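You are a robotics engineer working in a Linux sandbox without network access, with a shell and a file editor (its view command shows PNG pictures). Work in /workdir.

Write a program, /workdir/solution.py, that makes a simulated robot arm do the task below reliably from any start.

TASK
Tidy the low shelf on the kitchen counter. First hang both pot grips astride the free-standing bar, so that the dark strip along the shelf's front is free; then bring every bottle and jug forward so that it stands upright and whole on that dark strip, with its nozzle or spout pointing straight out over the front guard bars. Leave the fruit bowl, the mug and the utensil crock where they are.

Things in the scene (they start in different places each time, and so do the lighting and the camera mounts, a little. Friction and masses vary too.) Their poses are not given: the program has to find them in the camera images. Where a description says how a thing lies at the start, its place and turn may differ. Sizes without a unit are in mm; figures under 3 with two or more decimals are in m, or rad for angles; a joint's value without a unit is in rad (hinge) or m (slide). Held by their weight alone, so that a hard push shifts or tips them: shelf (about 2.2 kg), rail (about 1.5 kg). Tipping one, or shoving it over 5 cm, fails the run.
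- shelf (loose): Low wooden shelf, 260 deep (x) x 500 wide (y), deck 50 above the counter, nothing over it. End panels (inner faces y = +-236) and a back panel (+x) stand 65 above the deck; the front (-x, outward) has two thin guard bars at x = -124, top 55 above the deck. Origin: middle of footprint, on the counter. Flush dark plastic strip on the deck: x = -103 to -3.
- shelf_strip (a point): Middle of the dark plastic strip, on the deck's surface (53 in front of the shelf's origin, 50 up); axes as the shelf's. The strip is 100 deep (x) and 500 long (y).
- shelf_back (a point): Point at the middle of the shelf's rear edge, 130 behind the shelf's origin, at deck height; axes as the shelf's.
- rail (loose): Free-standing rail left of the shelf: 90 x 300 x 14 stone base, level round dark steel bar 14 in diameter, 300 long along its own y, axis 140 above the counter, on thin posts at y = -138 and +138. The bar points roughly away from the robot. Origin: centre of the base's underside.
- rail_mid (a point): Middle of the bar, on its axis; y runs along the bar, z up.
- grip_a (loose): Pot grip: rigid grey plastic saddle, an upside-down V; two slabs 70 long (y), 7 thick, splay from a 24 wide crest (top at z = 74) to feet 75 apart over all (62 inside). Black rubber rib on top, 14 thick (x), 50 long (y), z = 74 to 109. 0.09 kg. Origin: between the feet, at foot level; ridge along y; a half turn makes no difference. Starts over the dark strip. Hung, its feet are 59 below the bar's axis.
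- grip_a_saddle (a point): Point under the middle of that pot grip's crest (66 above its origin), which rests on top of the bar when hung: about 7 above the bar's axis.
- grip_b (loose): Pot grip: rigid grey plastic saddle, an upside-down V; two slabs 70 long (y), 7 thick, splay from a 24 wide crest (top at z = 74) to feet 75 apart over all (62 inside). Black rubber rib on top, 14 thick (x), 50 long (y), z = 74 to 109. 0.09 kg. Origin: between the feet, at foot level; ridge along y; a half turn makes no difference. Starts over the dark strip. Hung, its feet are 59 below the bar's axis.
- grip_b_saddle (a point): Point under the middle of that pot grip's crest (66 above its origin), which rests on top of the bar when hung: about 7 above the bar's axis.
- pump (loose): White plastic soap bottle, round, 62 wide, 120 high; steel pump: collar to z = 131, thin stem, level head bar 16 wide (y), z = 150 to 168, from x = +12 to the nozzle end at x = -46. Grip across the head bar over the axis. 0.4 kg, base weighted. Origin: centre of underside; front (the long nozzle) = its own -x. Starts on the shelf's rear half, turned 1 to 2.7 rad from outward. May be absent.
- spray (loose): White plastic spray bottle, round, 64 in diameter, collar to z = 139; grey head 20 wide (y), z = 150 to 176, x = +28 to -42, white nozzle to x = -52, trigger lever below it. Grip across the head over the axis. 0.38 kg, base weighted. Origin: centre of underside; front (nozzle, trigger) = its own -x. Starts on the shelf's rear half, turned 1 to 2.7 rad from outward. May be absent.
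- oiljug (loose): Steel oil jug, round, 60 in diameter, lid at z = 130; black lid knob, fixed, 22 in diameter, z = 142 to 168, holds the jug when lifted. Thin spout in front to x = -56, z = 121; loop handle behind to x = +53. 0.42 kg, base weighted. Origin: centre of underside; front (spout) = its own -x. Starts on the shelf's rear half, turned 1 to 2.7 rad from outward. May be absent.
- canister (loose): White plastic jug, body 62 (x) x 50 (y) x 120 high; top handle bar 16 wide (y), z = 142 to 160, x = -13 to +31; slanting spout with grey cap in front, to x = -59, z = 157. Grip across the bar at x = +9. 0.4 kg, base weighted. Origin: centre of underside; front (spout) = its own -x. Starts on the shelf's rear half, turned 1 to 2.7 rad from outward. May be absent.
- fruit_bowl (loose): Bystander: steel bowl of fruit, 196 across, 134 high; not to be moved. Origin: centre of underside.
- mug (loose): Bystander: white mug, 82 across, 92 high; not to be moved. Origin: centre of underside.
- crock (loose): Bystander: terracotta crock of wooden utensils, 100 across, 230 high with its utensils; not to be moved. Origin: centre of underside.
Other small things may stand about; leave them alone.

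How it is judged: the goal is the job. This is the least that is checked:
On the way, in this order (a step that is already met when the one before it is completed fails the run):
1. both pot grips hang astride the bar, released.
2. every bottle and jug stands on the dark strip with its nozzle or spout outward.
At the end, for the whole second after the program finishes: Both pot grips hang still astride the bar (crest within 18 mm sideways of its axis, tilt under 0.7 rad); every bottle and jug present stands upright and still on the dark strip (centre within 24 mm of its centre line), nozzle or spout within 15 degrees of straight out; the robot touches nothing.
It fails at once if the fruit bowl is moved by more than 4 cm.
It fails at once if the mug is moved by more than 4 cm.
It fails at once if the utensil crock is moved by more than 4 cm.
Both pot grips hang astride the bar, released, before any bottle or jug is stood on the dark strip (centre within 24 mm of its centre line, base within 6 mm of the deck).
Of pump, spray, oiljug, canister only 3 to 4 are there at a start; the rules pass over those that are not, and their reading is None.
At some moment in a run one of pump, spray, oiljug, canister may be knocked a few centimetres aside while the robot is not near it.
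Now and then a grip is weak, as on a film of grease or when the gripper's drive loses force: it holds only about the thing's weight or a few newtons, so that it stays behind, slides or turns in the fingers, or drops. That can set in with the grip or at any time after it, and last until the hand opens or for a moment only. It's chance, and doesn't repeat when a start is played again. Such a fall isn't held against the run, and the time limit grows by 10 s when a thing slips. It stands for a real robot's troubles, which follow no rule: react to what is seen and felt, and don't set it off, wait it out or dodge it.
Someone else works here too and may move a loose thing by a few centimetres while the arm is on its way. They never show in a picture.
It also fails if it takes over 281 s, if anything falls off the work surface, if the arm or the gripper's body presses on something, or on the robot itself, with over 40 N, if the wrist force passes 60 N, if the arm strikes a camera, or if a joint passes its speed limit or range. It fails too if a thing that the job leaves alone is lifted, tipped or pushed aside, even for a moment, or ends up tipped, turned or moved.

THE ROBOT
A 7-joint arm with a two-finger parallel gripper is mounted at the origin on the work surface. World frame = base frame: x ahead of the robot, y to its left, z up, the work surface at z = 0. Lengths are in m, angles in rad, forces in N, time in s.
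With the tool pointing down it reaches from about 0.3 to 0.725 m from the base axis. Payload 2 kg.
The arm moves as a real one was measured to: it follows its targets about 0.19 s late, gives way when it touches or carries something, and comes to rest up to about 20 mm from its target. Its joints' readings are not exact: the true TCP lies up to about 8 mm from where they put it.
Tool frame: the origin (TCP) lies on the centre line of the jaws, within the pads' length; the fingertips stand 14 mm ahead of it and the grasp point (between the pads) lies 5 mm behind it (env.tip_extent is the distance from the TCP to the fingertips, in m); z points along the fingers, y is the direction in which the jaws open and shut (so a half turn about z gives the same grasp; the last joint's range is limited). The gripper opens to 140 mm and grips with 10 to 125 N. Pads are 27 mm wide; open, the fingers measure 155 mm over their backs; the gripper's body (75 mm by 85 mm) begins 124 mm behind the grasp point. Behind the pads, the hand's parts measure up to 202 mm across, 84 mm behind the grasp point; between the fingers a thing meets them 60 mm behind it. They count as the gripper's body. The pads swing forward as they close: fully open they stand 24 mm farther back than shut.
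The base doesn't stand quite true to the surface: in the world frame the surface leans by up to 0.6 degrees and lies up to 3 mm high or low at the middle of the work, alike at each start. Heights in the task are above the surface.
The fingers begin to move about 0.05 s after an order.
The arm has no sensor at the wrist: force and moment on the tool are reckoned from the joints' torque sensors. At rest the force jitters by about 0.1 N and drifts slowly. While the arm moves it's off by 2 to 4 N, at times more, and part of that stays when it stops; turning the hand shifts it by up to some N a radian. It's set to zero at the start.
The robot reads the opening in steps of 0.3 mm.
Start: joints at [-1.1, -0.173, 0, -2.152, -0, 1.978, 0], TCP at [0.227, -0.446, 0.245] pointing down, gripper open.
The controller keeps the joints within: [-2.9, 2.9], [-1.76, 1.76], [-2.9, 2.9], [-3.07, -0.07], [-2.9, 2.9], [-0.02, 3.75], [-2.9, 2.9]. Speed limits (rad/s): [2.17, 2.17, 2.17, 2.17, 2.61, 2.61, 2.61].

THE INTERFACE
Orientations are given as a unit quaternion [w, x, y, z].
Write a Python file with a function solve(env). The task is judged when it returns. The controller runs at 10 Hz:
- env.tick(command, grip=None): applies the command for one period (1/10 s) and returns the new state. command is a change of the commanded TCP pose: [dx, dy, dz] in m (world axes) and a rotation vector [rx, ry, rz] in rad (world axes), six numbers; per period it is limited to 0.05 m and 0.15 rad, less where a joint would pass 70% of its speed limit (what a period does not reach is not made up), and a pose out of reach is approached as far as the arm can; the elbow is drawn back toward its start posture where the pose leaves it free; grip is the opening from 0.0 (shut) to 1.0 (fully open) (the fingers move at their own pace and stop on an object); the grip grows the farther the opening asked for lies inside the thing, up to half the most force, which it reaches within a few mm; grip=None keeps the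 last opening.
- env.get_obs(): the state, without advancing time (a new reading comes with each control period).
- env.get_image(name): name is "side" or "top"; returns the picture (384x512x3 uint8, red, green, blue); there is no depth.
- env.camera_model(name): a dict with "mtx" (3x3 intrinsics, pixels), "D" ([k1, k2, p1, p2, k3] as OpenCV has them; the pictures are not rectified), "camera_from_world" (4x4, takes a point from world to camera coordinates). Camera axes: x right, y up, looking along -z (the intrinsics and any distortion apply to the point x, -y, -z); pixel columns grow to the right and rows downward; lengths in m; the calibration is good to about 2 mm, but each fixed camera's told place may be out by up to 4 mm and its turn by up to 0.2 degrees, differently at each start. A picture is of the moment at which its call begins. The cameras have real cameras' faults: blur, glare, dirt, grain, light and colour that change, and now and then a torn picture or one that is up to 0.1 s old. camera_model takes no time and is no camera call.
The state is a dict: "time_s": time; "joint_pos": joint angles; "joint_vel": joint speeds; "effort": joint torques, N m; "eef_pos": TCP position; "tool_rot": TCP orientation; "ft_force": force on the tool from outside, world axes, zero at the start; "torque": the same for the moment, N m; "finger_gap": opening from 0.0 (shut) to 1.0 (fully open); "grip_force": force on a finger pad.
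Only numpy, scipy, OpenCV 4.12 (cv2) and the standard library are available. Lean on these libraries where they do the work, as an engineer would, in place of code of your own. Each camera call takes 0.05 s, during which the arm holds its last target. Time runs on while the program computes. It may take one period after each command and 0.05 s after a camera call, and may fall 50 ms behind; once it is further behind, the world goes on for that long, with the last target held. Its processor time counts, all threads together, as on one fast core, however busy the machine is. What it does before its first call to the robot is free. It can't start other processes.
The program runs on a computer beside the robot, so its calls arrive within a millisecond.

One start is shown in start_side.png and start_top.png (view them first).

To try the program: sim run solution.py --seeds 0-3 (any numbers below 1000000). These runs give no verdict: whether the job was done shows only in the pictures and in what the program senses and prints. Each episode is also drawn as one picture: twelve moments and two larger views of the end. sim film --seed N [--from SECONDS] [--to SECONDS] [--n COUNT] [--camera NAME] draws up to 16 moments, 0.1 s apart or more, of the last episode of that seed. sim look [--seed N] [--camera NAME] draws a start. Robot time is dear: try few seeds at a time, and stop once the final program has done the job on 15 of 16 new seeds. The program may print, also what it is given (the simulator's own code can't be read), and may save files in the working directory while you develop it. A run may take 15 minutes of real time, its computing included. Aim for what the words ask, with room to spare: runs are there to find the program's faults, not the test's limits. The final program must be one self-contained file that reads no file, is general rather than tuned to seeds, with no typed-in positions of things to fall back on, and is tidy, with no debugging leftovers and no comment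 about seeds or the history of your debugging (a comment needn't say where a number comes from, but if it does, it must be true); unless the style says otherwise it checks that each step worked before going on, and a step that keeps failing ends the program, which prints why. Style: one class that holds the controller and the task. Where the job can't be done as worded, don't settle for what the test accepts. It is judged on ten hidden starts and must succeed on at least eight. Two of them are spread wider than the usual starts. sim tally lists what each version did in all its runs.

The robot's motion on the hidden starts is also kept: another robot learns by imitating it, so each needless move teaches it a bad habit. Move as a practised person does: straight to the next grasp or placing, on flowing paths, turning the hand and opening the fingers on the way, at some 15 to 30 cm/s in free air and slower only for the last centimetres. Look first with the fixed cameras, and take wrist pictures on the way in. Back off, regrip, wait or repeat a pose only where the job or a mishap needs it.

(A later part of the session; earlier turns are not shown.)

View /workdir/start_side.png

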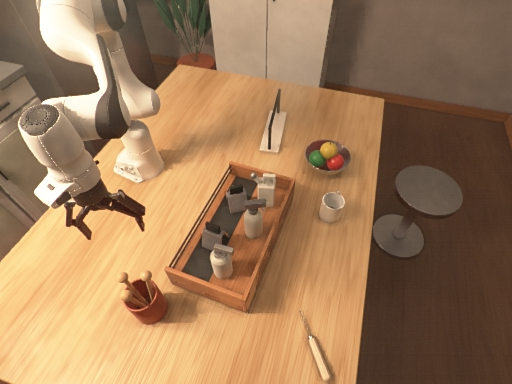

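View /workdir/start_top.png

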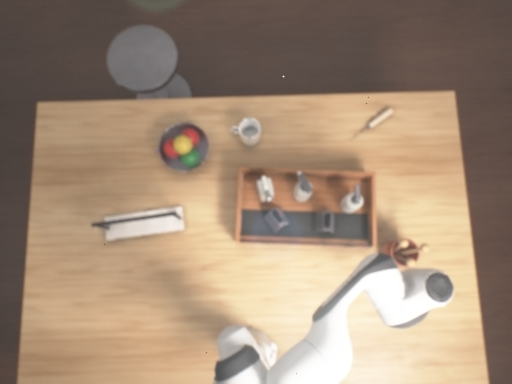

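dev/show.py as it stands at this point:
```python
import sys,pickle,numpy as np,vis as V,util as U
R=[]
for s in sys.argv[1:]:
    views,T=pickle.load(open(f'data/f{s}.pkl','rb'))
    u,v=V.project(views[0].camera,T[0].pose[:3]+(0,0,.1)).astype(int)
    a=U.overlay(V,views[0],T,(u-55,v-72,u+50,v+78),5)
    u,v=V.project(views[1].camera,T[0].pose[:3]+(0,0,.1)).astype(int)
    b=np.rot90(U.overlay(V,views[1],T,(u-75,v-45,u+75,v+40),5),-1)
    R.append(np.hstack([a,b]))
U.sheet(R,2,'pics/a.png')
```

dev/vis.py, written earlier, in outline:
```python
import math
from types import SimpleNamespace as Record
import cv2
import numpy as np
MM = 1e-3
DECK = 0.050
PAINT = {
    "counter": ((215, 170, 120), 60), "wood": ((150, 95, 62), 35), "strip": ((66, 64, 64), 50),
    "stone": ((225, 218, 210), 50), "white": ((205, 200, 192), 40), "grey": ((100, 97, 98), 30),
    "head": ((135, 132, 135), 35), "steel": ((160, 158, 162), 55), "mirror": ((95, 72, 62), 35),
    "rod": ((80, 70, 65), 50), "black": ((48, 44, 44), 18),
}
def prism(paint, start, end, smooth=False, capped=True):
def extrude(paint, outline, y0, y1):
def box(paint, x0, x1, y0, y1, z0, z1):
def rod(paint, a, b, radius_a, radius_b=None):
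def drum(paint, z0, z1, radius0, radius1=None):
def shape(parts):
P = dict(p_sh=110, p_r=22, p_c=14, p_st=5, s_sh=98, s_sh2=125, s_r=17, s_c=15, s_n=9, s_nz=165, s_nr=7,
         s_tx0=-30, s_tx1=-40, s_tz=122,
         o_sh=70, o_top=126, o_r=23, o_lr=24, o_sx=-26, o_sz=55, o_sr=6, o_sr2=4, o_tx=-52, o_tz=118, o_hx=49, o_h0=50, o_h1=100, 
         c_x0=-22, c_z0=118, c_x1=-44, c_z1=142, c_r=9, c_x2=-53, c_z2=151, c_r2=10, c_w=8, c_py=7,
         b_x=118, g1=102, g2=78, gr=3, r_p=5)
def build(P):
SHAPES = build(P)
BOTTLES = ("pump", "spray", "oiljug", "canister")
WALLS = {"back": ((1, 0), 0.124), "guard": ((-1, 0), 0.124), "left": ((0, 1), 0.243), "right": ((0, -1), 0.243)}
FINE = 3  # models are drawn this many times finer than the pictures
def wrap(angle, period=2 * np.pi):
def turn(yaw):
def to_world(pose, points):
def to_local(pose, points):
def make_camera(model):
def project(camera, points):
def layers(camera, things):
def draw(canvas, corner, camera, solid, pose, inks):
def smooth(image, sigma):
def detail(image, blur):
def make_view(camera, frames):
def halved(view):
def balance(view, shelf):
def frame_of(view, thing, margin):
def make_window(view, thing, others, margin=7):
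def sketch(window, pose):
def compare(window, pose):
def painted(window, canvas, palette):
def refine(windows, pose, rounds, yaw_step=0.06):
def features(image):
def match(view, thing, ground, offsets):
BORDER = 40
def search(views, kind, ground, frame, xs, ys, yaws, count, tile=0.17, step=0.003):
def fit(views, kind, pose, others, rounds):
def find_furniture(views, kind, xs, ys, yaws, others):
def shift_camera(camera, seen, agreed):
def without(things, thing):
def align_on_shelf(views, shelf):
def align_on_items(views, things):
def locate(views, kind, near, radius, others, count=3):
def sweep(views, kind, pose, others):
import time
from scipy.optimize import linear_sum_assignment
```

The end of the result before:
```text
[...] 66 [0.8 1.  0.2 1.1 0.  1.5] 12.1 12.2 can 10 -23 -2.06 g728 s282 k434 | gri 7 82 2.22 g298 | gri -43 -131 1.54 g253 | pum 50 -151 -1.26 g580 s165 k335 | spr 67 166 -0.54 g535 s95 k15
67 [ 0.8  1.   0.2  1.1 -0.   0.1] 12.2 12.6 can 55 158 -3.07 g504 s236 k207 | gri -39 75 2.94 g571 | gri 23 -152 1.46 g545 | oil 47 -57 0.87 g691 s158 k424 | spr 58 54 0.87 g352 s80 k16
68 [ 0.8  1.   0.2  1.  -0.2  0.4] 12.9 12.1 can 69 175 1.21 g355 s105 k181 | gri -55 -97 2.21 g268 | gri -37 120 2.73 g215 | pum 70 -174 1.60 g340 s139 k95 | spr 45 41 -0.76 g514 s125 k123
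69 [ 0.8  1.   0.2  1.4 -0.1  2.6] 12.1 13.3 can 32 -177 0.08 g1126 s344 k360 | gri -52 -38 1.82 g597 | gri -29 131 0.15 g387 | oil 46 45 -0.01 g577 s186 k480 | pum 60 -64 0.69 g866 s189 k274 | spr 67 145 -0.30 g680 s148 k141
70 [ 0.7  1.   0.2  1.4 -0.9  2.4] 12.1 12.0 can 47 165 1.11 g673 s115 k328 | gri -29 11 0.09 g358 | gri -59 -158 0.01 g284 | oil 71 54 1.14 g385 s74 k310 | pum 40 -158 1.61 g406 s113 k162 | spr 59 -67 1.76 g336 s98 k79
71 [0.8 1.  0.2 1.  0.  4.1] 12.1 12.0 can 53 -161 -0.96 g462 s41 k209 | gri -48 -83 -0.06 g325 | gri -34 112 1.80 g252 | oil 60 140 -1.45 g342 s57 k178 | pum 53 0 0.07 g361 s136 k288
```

```bash
cd /workdir; python3 dev/show.py 21 40 3 50; cat > dev/t3.py <<'E'
import os; os.environ['OPENBLAS_NUM_THREADS']='1'
import sys,time,pickle,numpy as np,cv2,collections
import vis as V
from multiprocessing import Pool
np.set_printoptions(precision=1,suppress=True,linewidth=200)
def run(s):
    d=pickle.load(open(f'data/s{s}.pkl','rb')); views,T=pickle.load(open(f'data/f{s}.pkl','rb'))
    col=[]
    for vi,v in enumerate(views):
        for t in T:
            w=V.make_window(v,t,V.without(T,t)); f=V.compare(w,t.pose); n=np.bincount(f.canvas.ravel(),minlength=256)/9
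            im=cv2.resize(v.image[w.corner[1]:w.corner[1]+w.size[1],w.corner[0]:w.corner[0]+w.size[0]],None,fx=3,fy=3)
            for so,fx,inks in w.live:
                for p,i,nz in zip(so.paints,inks,so.normals[:,2]):
                    if n[i]>12 and fx is None: col.append(((p,vi,'up' if nz>.9 else 'side'),np.median(im[f.canvas==i],0)))
    raw=[V.make_camera(d['cam'][n]) for n in('side','top')]
    out=[]
    for t in T:
        ps=[]
        for v,r in zip(views,raw):
            p=V.fit([v],t.kind,t.pose,V.without(T,t),6).pose[:3]+(0,0,.08); u=V.project(v.camera,p)
            ray=np.linalg.solve(r.matrix[:,:3],np.r_[u,1]); ps.append(r.eye+ray*(p[2]-r.eye[2])/ray[2])
        out.append(np.r_[(ps[0]-ps[1])[:2]*1e3,t.pose[:2]])
    return np.array(out),col
R=Pool(4).map(run,range(72))
sh=np.array([r[0][0,:2] for r in R]);ra=np.array([r[0][1,:2] for r in R]);it=np.array([np.median(r[0][2:,:2],0) for r in R])
print('shelf',sh.mean(0),sh.std(0),'rail',ra.mean(0),ra.std(0),'items',it.mean(0),it.std(0),np.abs(it).max(0),'diff',(it-sh).mean(0),(it-sh).std(0),np.abs(it-sh).max(0),it[21],sh[21])
A=np.vstack([r[0][2:]-r[0][2:].mean(0) for r in R]);print(np.linalg.lstsq(A[:,2:],A[:,:2],rcond=None)[0],A.std(0))
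C=collections.defaultdict(list)
for r in R:
    for k,c in r[1]:C[k].append(c)
for k in sorted(C):print(k,len(C[k]),np.median(C[k],0),np.std(C[k],0))
E
python3 dev/t3.py
```

View /workdir/pics/a.png

```text
shelf [-0.3 -0.4] [4.6 4.3] rail [-2.   2.1] [5.1 5.4] items [-1.3  0.9] [4.6 4.3] [13.3 13.3] diff [-1.   1.3] [1.2 1.6] [6.2 5.3] [-7.7 -6.3] [-6.  -6.8]
[[  0.6 -11.2]
 [ -3.    1.7]] [1.4 1.6 0.  0.1]
('black', 0, 'side') 343 [63.5 50.  41.7] [25.1 19.1 15.3]
('black', 0, 'up') 201 [83.3 66.7 53. ] [31.9 23.3 17.6]
('black', 1, 'side') 176 [89.5 68.9 55.3] [26.3 22.  20.3]
('black', 1, 'up') 201 [83.4 69.1 58.7] [28.9 24.7 22. ]
('grey', 0, 'side') 529 [99.4 79.5 65. ] [27.4 23.7 21. ]
('grey', 0, 'up') 187 [106.8  88.8  75.5] [26.4 21.4 17.9]
('grey', 1, 'side') 304 [100.6  81.3  67.5] [26.  23.  22.3]
('grey', 1, 'up') 145 [104.5  86.3  74.8] [19.  16.6 16.5]
('head', 0, 'side') 164 [131.6 106.7  87.1] [36.1 31.3 27.2]
('head', 0, 'up') 62 [166.5 135.  114.4] [35.5 29.2 24.6]
('head', 1, 'side') 113 [161.8 133.  110.4] [29.8 29.  30.8]
('head', 1, 'up') 62 [160.3 135.6 114.7] [23.8 24.9 28.8]
('mirror', 0, 'side') 162 [107.   73.3  52.8] [20.4 13.7 11.5]
('mirror', 1, 'side') 167 [112.8  77.3  56.5] [24.5 17.  14. ]
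('rod', 0, 'side') 215 [113.   84.4  61. ] [33.9 24.7 19. ]
('rod', 1, 'side') 208 [133.8 103.6  82.6] [30.6 31.9 32.6]
('steel', 0, 'side') 154 [137.7 106.4  86.1] [26.8 23.5 21.3]
('steel', 0, 'up') 192 [169.  141.8 117.2] [59.2 48.6 38.7]
('steel', 1, 'side') 42 [160.7 130.7 109.2] [22.4 22.1 26.4]
('steel', 1, 'up') 193 [170.8 144.7 123.5] [33.3 31.8 33.1]
('stone', 0, 'side') 87 [184.7 138.1 101.3] [43.6 35.5 29.4]
('stone', 0, 'up') 72 [234.6 201.  157. ] [47.6 41.2 36.7]
('stone', 1, 'side') 112 [197.5 159.1 124.1] [37.8 33.8 32.1]
('stone', 1, 'up') 72 [235.1 197.7 164.9] [44.1 43.5 46.6]
('strip', 0, 'up') 72 [80.3 65.2 52.9] [34.  25.7 18.9]
('strip', 1, 'side') 72 [106.   75.   55.8] [16.9 11.5  8.4]
('strip', 1, 'up') 72 [77.8 64.1 53.6] [11.4  8.6  7. ]
('white', 0, 'side') 606 [167.8 135.  106.4] [38.4 35.3 32.2]
('white', 0, 'up') 260 [207.3 173.8 143.7] [44.5 38.6 34. ]
('white', 1, 'side') 497 [178.1 143.8 116. ] [36.5 36.6 37.7]
('white', 1, 'up') 260 [203.8 173.7 145.7] [48.  47.4 49. ]
('wood', 0, 'side') 275 [135.5  81.3  49.2] [36.5 25.4 18.3]
('wood', 0, 'up') 288 [157.8 100.5  66.3] [31.6 22.  15.3]
('wood', 1, 'side') 328 [129.2  82.8  54.9] [29.3 23.6 18.3]
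('wood', 1, 'up') 288 [148.3  96.   64.1] [31.4 23.8 17.4]
```

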